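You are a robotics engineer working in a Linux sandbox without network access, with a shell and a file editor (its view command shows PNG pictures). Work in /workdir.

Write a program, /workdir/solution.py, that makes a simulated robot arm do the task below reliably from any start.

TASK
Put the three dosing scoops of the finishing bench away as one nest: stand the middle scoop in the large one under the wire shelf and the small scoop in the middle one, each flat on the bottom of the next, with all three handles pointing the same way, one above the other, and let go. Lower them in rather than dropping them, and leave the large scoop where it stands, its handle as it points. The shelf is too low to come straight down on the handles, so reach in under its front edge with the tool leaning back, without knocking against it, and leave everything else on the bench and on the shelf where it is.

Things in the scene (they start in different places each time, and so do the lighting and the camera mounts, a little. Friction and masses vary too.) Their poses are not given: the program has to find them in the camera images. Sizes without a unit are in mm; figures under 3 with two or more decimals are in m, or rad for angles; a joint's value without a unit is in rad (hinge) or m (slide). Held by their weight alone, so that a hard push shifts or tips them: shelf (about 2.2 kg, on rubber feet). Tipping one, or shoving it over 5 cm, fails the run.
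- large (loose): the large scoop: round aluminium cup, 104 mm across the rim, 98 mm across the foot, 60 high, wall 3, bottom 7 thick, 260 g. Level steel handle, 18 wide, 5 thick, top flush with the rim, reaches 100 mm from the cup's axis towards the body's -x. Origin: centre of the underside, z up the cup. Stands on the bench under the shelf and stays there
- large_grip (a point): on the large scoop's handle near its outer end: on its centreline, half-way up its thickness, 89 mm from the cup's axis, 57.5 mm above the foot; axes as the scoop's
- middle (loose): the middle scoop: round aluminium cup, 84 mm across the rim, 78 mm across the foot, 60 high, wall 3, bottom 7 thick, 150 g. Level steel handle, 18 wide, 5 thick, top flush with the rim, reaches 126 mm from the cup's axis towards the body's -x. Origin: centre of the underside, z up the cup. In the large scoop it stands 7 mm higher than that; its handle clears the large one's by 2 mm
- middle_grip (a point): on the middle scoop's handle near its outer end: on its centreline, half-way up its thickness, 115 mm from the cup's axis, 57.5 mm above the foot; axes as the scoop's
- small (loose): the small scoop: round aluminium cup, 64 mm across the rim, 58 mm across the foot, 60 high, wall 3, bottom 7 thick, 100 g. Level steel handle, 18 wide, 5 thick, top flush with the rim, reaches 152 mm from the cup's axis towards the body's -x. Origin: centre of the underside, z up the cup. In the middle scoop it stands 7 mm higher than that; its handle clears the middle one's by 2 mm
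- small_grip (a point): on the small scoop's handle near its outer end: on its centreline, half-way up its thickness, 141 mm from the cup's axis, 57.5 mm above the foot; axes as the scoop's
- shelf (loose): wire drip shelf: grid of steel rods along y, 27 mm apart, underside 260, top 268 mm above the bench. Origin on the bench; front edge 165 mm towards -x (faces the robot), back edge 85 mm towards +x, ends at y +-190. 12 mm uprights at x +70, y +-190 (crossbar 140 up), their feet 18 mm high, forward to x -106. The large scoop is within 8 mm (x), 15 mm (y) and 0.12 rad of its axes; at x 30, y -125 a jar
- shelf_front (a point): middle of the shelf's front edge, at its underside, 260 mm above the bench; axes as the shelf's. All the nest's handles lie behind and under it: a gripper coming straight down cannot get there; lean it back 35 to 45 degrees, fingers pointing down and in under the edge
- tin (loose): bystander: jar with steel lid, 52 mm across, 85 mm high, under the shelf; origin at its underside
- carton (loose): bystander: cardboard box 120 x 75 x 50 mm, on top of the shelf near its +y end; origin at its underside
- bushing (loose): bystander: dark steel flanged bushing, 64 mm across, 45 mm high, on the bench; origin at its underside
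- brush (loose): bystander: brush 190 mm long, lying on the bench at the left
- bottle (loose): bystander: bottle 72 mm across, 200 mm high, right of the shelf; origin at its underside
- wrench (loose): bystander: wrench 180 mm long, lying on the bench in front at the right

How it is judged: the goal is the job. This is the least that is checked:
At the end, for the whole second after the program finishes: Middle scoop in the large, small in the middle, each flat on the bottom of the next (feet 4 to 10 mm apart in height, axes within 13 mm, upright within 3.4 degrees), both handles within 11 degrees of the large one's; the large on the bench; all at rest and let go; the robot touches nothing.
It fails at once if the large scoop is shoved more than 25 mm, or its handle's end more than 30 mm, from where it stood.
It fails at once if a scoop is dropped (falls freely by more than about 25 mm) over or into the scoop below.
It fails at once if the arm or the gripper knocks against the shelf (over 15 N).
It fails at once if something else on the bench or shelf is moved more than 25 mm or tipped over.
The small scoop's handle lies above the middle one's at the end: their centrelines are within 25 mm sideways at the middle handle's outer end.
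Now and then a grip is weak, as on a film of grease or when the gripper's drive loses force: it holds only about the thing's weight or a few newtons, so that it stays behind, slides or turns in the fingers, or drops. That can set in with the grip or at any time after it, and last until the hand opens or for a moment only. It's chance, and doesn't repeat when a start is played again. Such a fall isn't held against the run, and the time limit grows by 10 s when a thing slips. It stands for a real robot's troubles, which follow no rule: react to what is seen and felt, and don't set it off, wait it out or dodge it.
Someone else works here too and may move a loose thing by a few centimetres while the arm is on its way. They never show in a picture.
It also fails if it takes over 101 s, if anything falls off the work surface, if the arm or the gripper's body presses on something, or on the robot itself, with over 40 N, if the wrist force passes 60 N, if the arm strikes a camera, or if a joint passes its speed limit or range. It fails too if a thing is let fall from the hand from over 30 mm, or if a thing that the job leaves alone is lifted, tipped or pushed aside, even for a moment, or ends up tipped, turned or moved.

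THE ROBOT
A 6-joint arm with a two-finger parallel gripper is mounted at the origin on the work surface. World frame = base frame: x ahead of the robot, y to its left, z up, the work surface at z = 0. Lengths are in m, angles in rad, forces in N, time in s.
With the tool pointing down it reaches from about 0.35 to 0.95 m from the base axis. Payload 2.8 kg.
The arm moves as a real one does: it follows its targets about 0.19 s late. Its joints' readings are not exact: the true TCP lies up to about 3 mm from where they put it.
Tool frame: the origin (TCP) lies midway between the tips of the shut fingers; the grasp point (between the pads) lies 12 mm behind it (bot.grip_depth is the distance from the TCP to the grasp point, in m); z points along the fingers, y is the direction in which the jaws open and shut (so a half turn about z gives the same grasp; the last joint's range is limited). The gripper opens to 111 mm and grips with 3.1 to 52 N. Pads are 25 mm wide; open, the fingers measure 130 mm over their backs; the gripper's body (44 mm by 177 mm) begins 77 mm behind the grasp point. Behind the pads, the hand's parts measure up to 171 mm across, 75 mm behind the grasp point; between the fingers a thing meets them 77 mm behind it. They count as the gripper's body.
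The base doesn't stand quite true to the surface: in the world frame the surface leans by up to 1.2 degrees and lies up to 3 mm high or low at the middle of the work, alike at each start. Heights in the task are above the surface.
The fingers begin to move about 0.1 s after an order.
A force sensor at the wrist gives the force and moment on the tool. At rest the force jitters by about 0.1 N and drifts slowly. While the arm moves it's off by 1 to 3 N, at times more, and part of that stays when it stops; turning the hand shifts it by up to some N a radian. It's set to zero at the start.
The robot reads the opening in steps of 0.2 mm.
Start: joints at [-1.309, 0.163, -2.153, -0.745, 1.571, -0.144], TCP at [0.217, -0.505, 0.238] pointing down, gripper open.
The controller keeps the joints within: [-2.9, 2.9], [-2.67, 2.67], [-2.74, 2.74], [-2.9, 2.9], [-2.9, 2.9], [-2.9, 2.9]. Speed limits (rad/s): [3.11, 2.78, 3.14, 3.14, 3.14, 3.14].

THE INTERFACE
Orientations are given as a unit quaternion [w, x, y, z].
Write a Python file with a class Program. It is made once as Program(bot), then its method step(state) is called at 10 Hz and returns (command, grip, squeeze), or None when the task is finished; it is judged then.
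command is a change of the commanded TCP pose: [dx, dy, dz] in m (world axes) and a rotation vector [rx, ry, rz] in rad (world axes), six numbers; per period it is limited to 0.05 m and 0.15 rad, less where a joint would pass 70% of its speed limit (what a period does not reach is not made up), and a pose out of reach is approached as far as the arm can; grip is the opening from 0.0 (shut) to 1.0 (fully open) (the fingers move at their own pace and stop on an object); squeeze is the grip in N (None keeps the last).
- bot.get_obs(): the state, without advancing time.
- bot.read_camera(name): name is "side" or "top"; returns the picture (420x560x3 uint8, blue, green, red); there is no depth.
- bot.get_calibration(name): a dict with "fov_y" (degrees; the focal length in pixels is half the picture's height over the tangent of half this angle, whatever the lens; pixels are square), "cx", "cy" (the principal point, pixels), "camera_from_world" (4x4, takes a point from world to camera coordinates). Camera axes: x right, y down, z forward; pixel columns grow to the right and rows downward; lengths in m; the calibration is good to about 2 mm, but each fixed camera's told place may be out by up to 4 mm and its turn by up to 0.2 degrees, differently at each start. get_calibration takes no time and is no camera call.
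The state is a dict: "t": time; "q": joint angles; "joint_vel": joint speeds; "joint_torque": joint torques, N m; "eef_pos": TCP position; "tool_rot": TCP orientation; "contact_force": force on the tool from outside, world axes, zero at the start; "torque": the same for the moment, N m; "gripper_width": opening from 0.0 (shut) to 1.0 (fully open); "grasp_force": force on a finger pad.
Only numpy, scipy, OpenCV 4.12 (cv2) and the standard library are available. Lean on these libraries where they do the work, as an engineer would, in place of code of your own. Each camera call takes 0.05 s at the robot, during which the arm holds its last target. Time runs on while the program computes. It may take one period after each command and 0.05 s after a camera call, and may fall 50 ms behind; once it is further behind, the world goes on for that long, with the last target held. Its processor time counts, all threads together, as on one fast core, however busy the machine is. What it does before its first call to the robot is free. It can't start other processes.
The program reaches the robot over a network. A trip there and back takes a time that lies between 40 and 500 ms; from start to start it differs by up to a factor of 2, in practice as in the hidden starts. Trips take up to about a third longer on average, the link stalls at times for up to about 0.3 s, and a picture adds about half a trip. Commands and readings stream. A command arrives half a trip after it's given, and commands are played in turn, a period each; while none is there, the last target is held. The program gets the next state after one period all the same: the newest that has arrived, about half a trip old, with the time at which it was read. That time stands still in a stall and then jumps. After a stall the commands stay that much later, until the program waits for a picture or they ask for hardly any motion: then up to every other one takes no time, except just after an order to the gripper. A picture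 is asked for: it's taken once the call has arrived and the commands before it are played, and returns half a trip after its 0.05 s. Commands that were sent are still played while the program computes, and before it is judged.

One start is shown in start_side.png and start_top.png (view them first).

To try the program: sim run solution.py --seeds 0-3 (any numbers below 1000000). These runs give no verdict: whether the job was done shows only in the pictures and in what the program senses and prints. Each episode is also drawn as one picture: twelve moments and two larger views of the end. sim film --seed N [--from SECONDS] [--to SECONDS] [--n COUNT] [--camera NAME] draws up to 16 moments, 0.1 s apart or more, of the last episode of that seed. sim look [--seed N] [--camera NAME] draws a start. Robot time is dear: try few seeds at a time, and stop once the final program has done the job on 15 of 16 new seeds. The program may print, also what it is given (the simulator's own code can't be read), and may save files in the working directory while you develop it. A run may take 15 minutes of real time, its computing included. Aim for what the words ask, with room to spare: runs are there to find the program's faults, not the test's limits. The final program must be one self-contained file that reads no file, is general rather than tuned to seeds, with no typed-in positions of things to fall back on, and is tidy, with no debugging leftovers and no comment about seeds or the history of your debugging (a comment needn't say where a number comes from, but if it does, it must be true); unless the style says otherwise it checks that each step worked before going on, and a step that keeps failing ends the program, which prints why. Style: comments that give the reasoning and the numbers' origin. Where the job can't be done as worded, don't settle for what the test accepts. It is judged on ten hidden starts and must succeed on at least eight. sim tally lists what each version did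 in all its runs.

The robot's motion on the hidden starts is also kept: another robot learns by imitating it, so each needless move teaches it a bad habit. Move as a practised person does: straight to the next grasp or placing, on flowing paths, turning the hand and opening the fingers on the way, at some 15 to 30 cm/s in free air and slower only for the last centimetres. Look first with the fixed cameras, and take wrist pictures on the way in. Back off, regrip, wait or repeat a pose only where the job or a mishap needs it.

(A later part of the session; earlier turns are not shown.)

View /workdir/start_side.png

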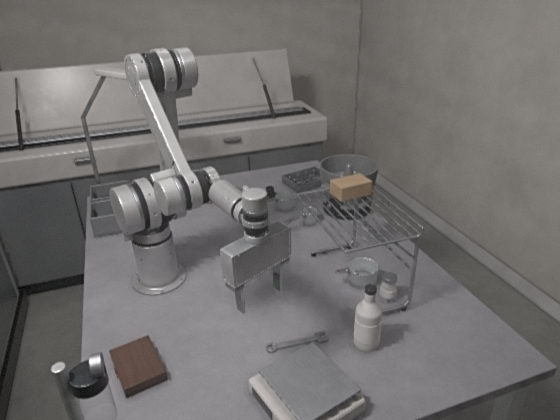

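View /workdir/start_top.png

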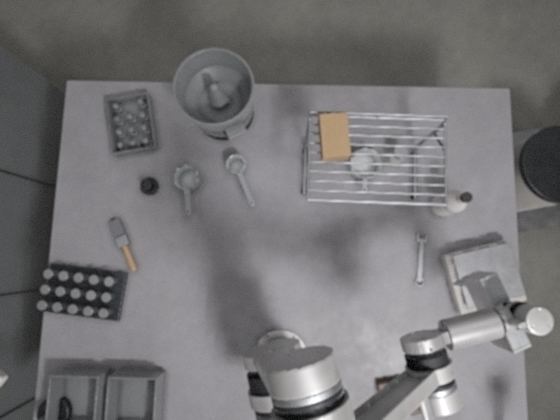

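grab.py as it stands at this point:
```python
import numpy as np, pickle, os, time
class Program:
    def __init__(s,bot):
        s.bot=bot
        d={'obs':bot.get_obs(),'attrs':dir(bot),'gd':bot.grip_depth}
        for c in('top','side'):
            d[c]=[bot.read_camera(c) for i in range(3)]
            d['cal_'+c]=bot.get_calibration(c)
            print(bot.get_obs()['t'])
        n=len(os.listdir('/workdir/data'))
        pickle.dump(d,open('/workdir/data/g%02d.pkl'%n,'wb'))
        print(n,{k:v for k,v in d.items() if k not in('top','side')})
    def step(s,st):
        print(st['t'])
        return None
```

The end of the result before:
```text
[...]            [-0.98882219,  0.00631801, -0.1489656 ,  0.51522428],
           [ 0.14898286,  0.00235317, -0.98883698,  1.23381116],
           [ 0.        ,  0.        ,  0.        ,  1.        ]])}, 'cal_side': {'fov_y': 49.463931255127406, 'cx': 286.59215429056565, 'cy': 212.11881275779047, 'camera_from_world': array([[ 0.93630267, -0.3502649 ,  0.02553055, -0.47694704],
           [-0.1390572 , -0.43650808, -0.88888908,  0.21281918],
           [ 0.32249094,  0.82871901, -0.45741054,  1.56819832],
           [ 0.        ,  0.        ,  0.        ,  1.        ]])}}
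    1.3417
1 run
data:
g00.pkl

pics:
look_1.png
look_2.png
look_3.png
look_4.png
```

```bash
cd /workdir; sim run grab.py --seeds 1-11 | grep -E "^seed|^ +[0-9.]+$" | tr '\n' ' '; cat > v.py <<'E'
import pickle,cv2,numpy as np
def load(i): return pickle.load(open('data/g%02d.pkl'%i,'rb'))
if __name__=='__main__':
  for c in('top','side'):
    ims=[load(i)[c][0] for i in range(12)]
    cv2.imwrite('m_%s.png'%c,np.vstack([np.hstack(ims[i*3:i*3+3]) for i in range(4)]))
  d=load(0)
  for c in('top','side'):
    print(np.std(d[c][0].astype(float)-d[c][1])/1.414)
    cv2.imwrite('z_%s.png'%c,cv2.resize(d[c][0],None,fx=3,fy=3,interpolation=cv2.INTER_CUBIC))
E
python3 v.py
```

View /workdir/m_top.png

View /workdir/m_side.png

View /workdir/z_top.png

View /workdir/z_side.png

```text
seed 1: ran (2.51 s)     0.55     1.1583     1.1583 seed 2: ran (2.31 s)     0.4667     0.9667     0.9667 seed 3: ran (2.51 s)     0.55     1.1583     1.1583 seed 4: ran (2.23 s)     0.4333     0.9     0.9 seed 5: ran (2.43 s)     0.525     1.0917     1.0917 seed 6: ran (2.64 s)     0.6083     1.2833     1.2833 seed 7: ran (2.33 s)     0.475     0.9833     0.9833 seed 8: ran (2.68 s)     0.625     1.3167     1.3167 seed 9: ran (2.25 s)     0.4417     0.9083     0.9083 seed 10: ran (2.28 s)     0.45     0.9083     0.9083 seed 11: ran (2.65 s)     0.6167     1.2917     1.2917 1.9613763549908585
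1.5932362168810892
```

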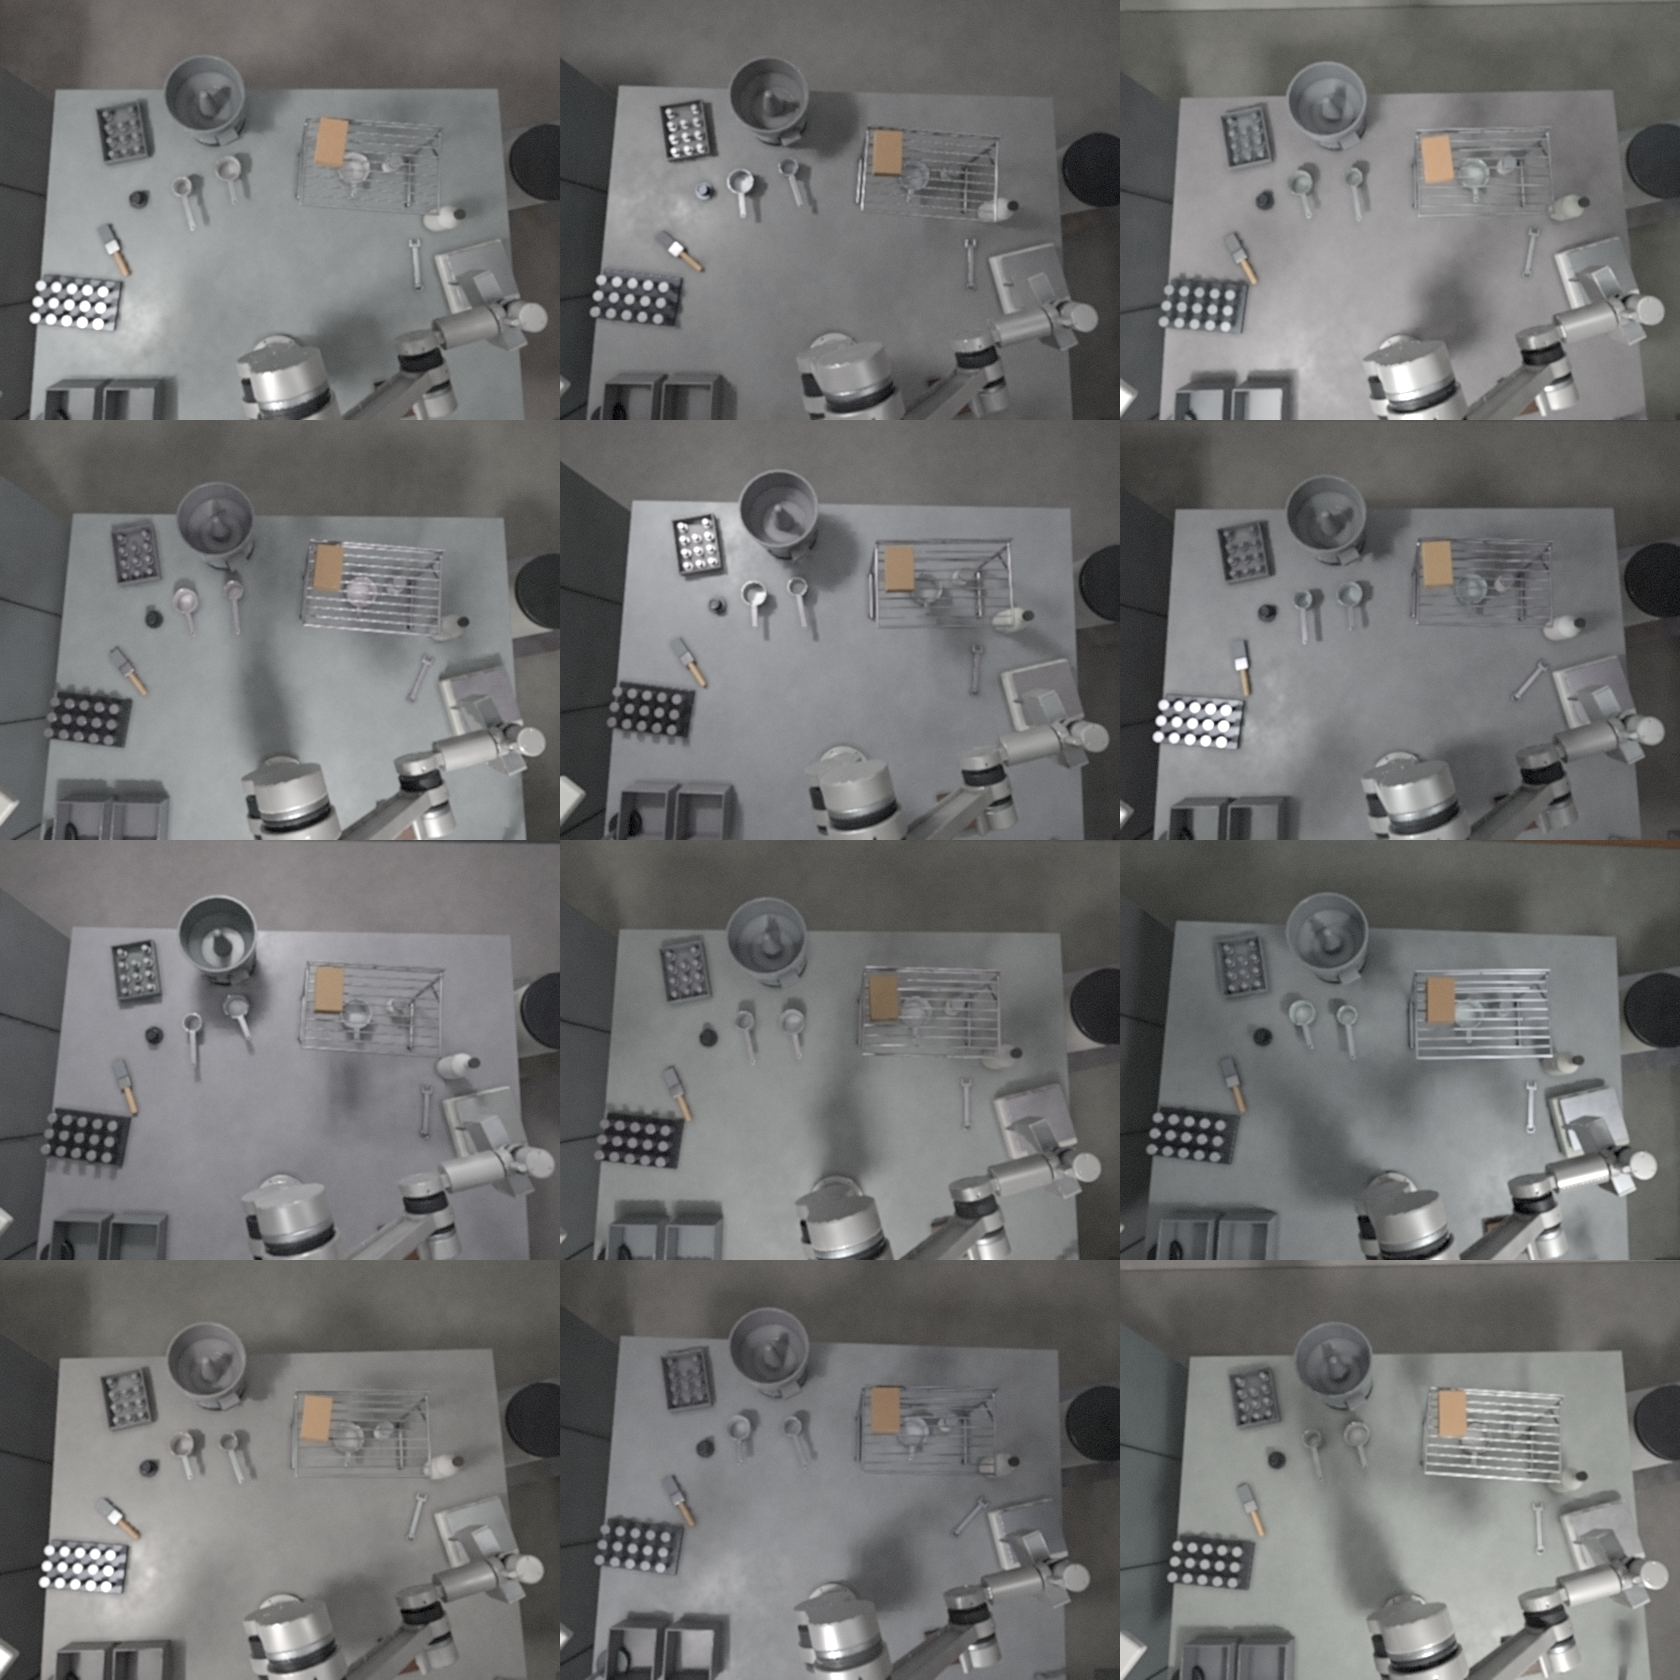

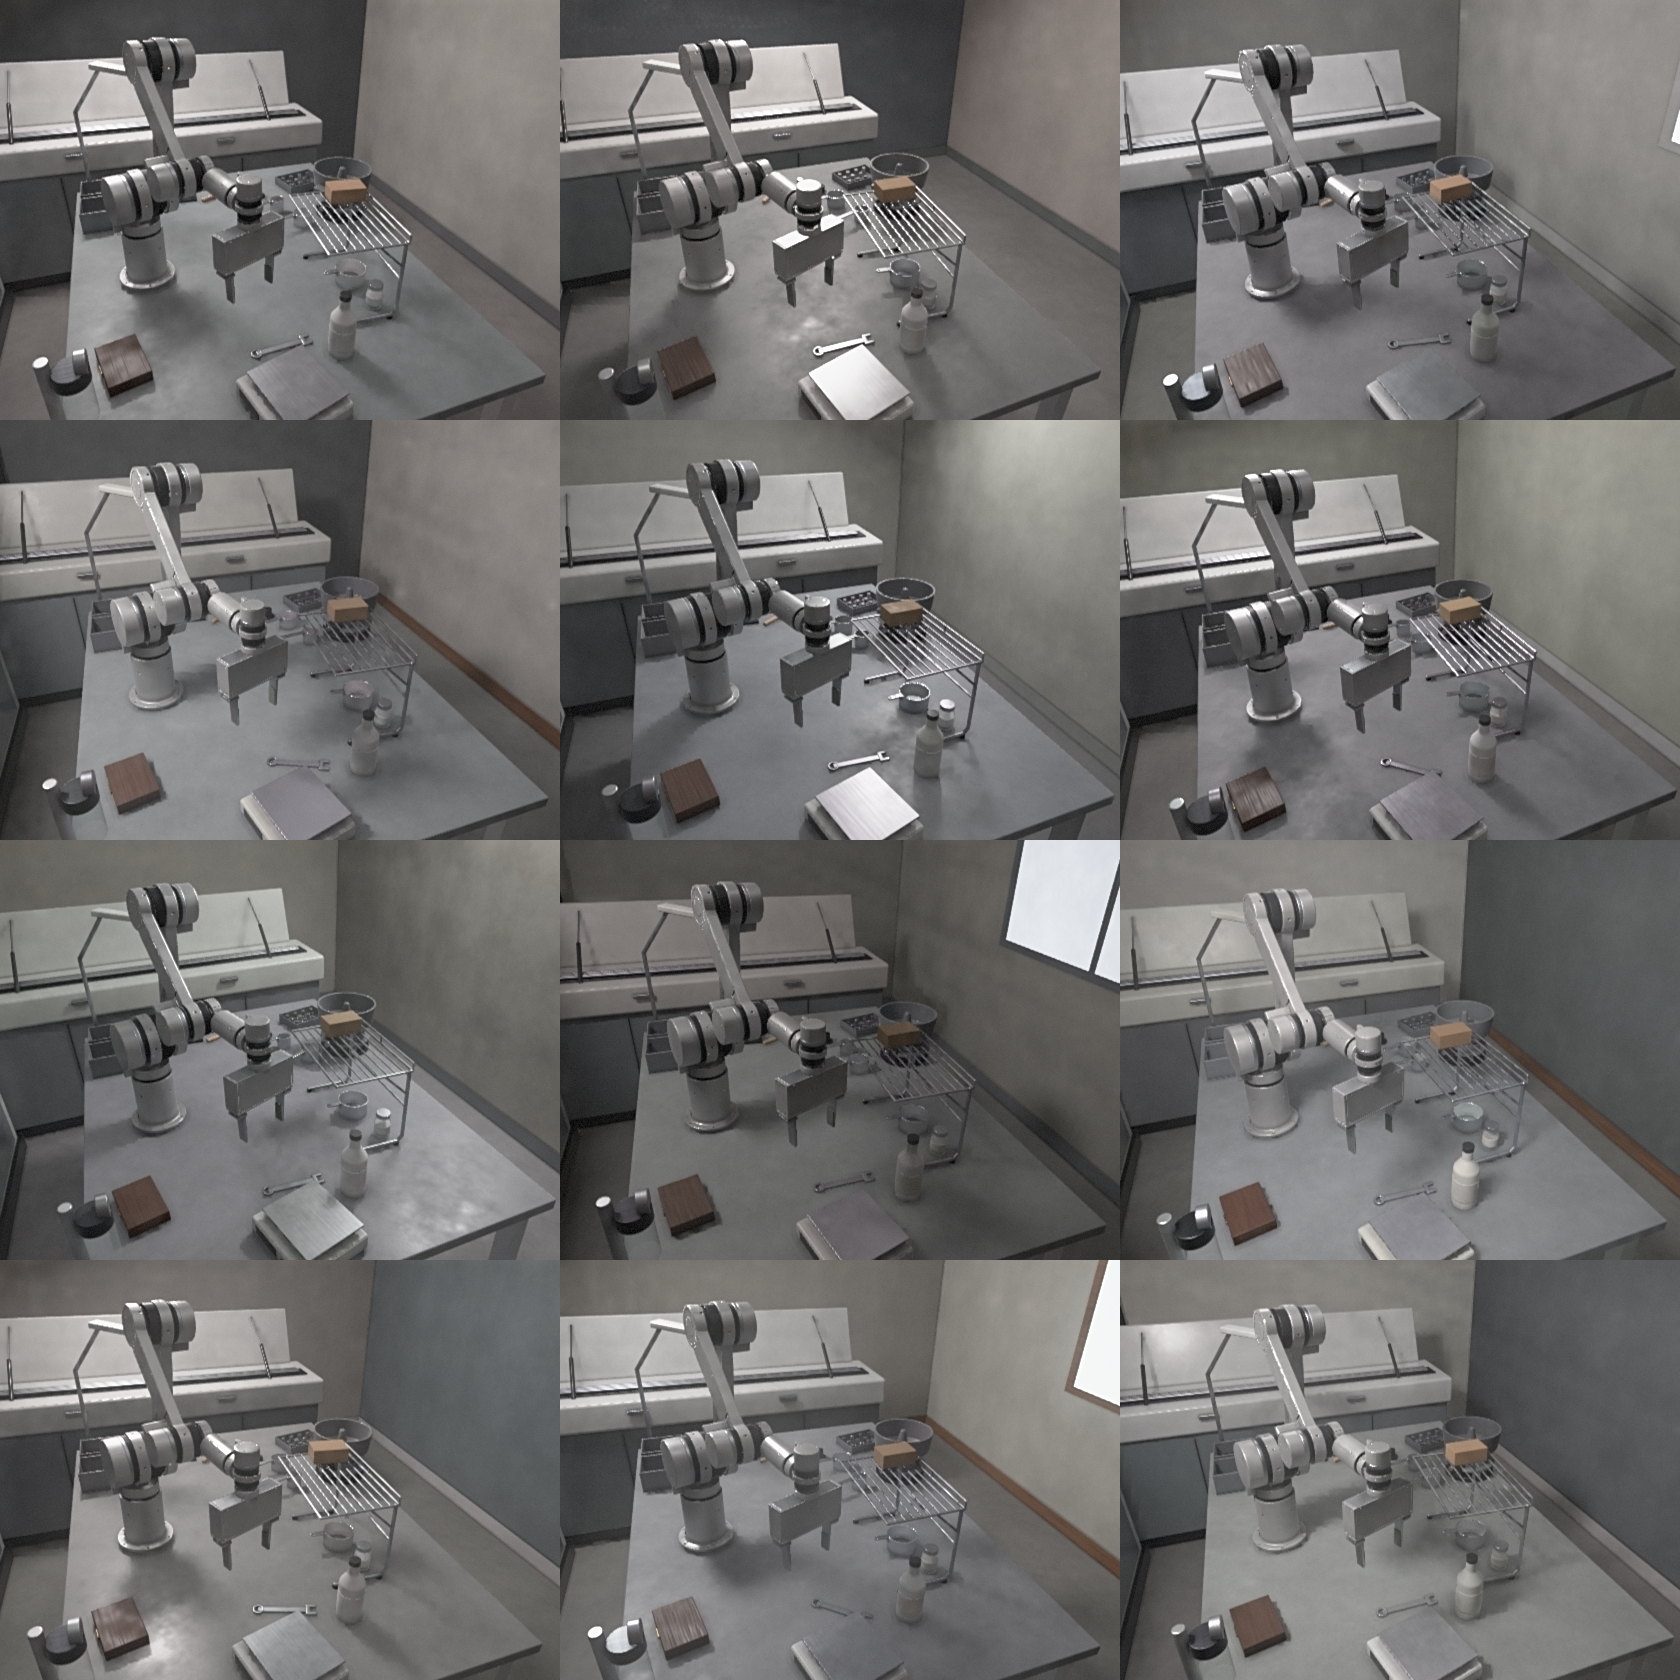

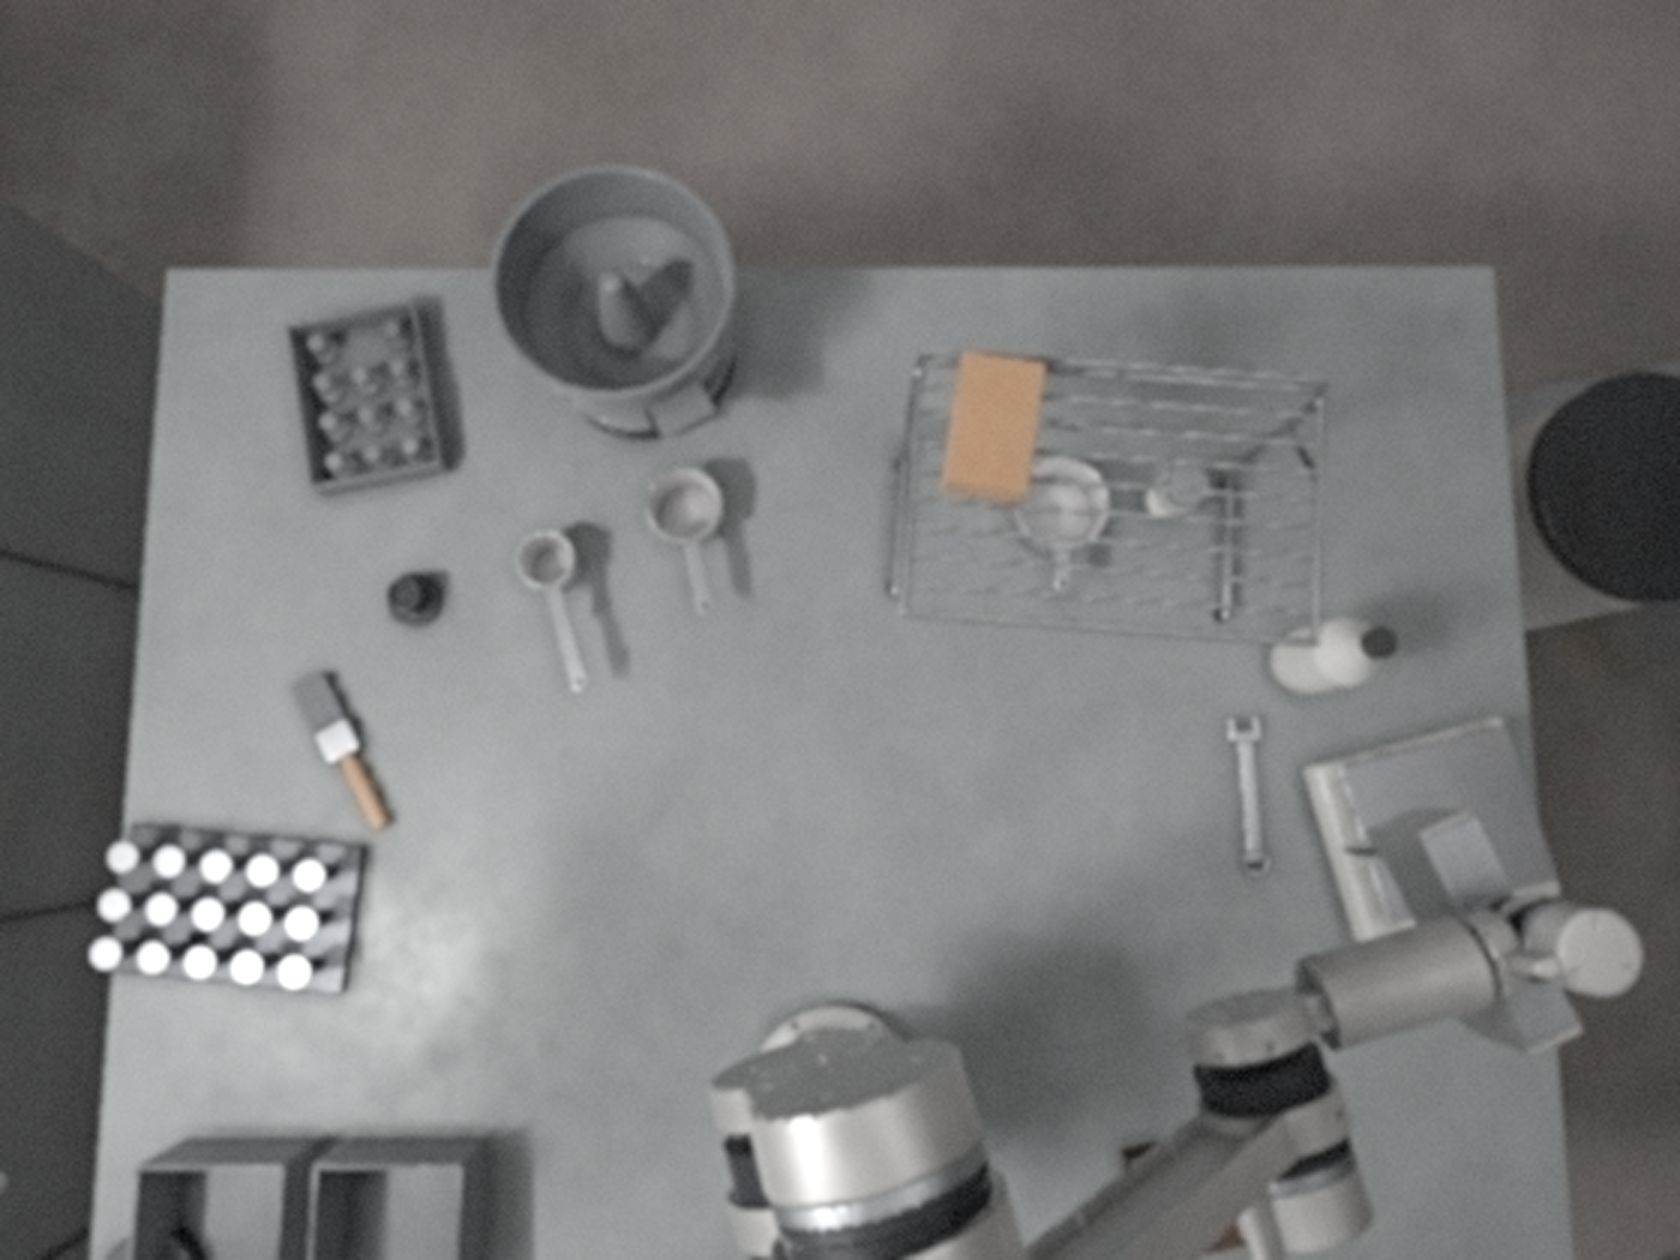

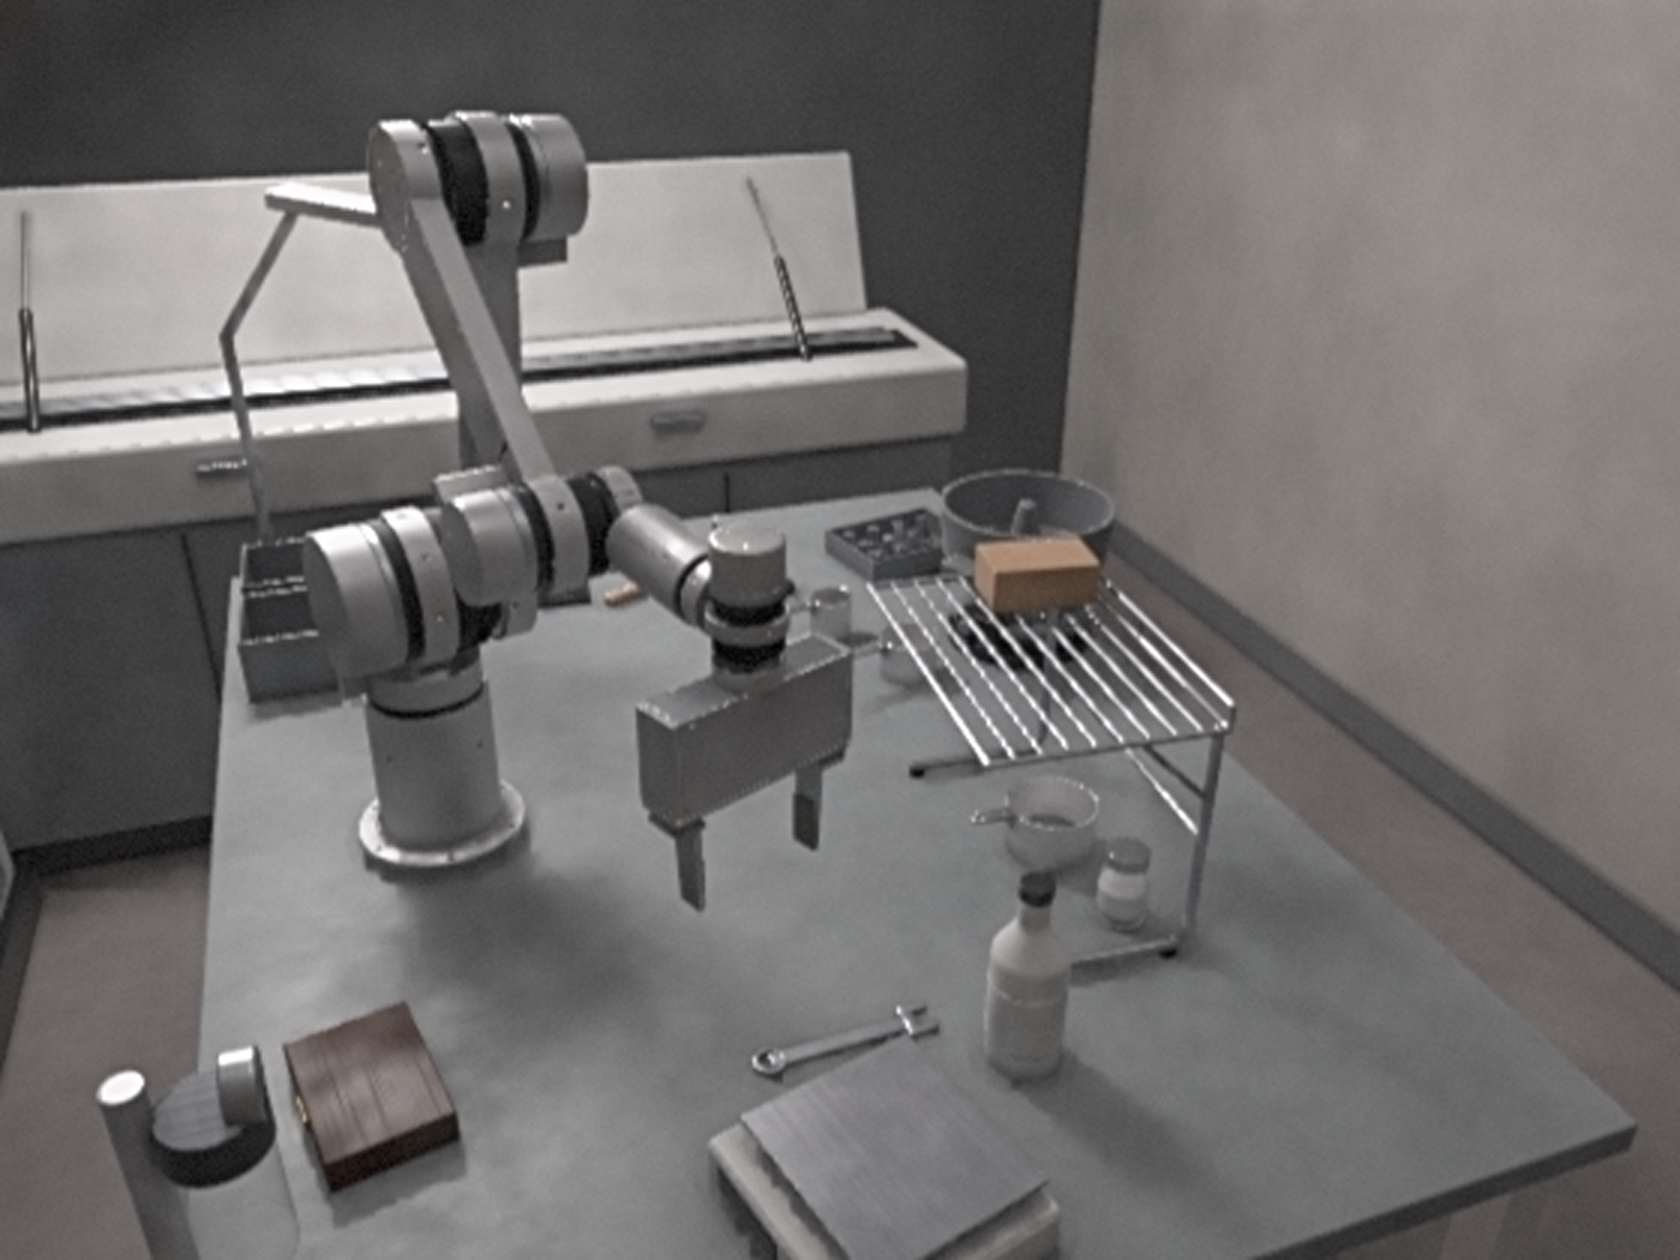

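```bash
cd /workdir; cat > v2.py <<'E'
from v import *
def proj(cal,P):
    T=cal['camera_from_world'];f=210/np.tan(np.radians(cal['fov_y'])/2)
    c=np.asarray(P)@T[:3,:3].T+T[:3,3]
    return np.stack([f*c[...,0]/c[...,2]+cal['cx'],f*c[...,1]/c[...,2]+cal['cy']],-1)
def back(cal,uv,z):
    T=cal['camera_from_world'];f=210/np.tan(np.radians(cal['fov_y'])/2)
    o=-T[:3,:3].T@T[:3,3];d=T[:3,:3].T@[(uv[0]-cal['cx'])/f,(uv[1]-cal['cy'])/f,1]
    return o+d*(z-o[2])/d[2]
def crop(d,c,P,w,h,s):
    im=np.mean(d[c],0).astype(np.float32);u,v=proj(d['cal_'+c],P).astype(int)
    x=im[v-h//2:v+h//2,u-w//2:u+w//2];lo,hi=np.percentile(x,[1,99.5])
    return cv2.resize(np.clip((x-lo)/(hi-lo)*255,0,255).astype(np.uint8),None,fx=s,fy=s,interpolation=cv2.INTER_CUBIC)
def mosaic(ims,n): 
    ims=list(ims)
    while len(ims)%n: ims.append(ims[0]*0)
    return np.vstack([np.hstack(ims[i:i+n]) for i in range(0,len(ims),n)])
if __name__=='__main__':
  d=load(0)
  for uv in[(182,186),(228,168),(353,168)]:print(back(d['cal_top'],uv,.06))
  for i in range(4):
    for c in('top','side'):
      cal=load(i)['cal_'+c];T=cal['camera_from_world'];print(c,-T[:3,:3].T@T[:3,3],cal['fov_y'],cal['cx'],cal['cy'])
  cv2.imwrite('a.png',mosaic([crop(load(i),'top',[.56,.22,.06],100,90,5) for i in range(12)],4))
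  cv2.imwrite('b.png',mosaic([crop(load(i),'top',[.61,-.24,.06],70,70,7) for i in range(12)],4))
  cv2.imwrite('c.png',mosaic([crop(load(i),'side',[.61,-.24,.04],70,60,7) for i in range(12)],4))
E
python3 v2.py
```

View /workdir/a.png

View /workdir/b.png

View /workdir/c.png

```text
[0.58524771 0.31733976 0.06      ]
[0.64589703 0.1647887  0.06      ]
[ 0.64306928 -0.25474089  0.06      ]
top [ 0.32557088 -0.01931734  1.29674579] 58.04718090892736 282.1772305155015 207.11080969599257
side [-0.02956892 -1.37375627  0.91865979] 49.463931255127406 286.59215429056565 212.11881275779047
top [0.31972655 0.00827759 1.32250636] 58.04718090892736 282.1772305155015 207.11080969599257
side [-0.03501231 -1.35670609  0.95423342] 49.463931255127406 286.59215429056565 212.11881275779047
top [ 0.31011135 -0.0096174   1.31915512] 58.04718090892736 282.1772305155015 207.11080969599257
side [-0.03032739 -1.35929367  0.93290168] 49.463931255127406 286.59215429056565 212.11881275779047
top [ 0.31067699 -0.02245204  1.32336264] 58.04718090892736 282.1772305155015 207.11080969599257
side [-0.0148779  -1.38582424  0.94754582] 49.463931255127406 286.59215429056565 212.11881275779047
```

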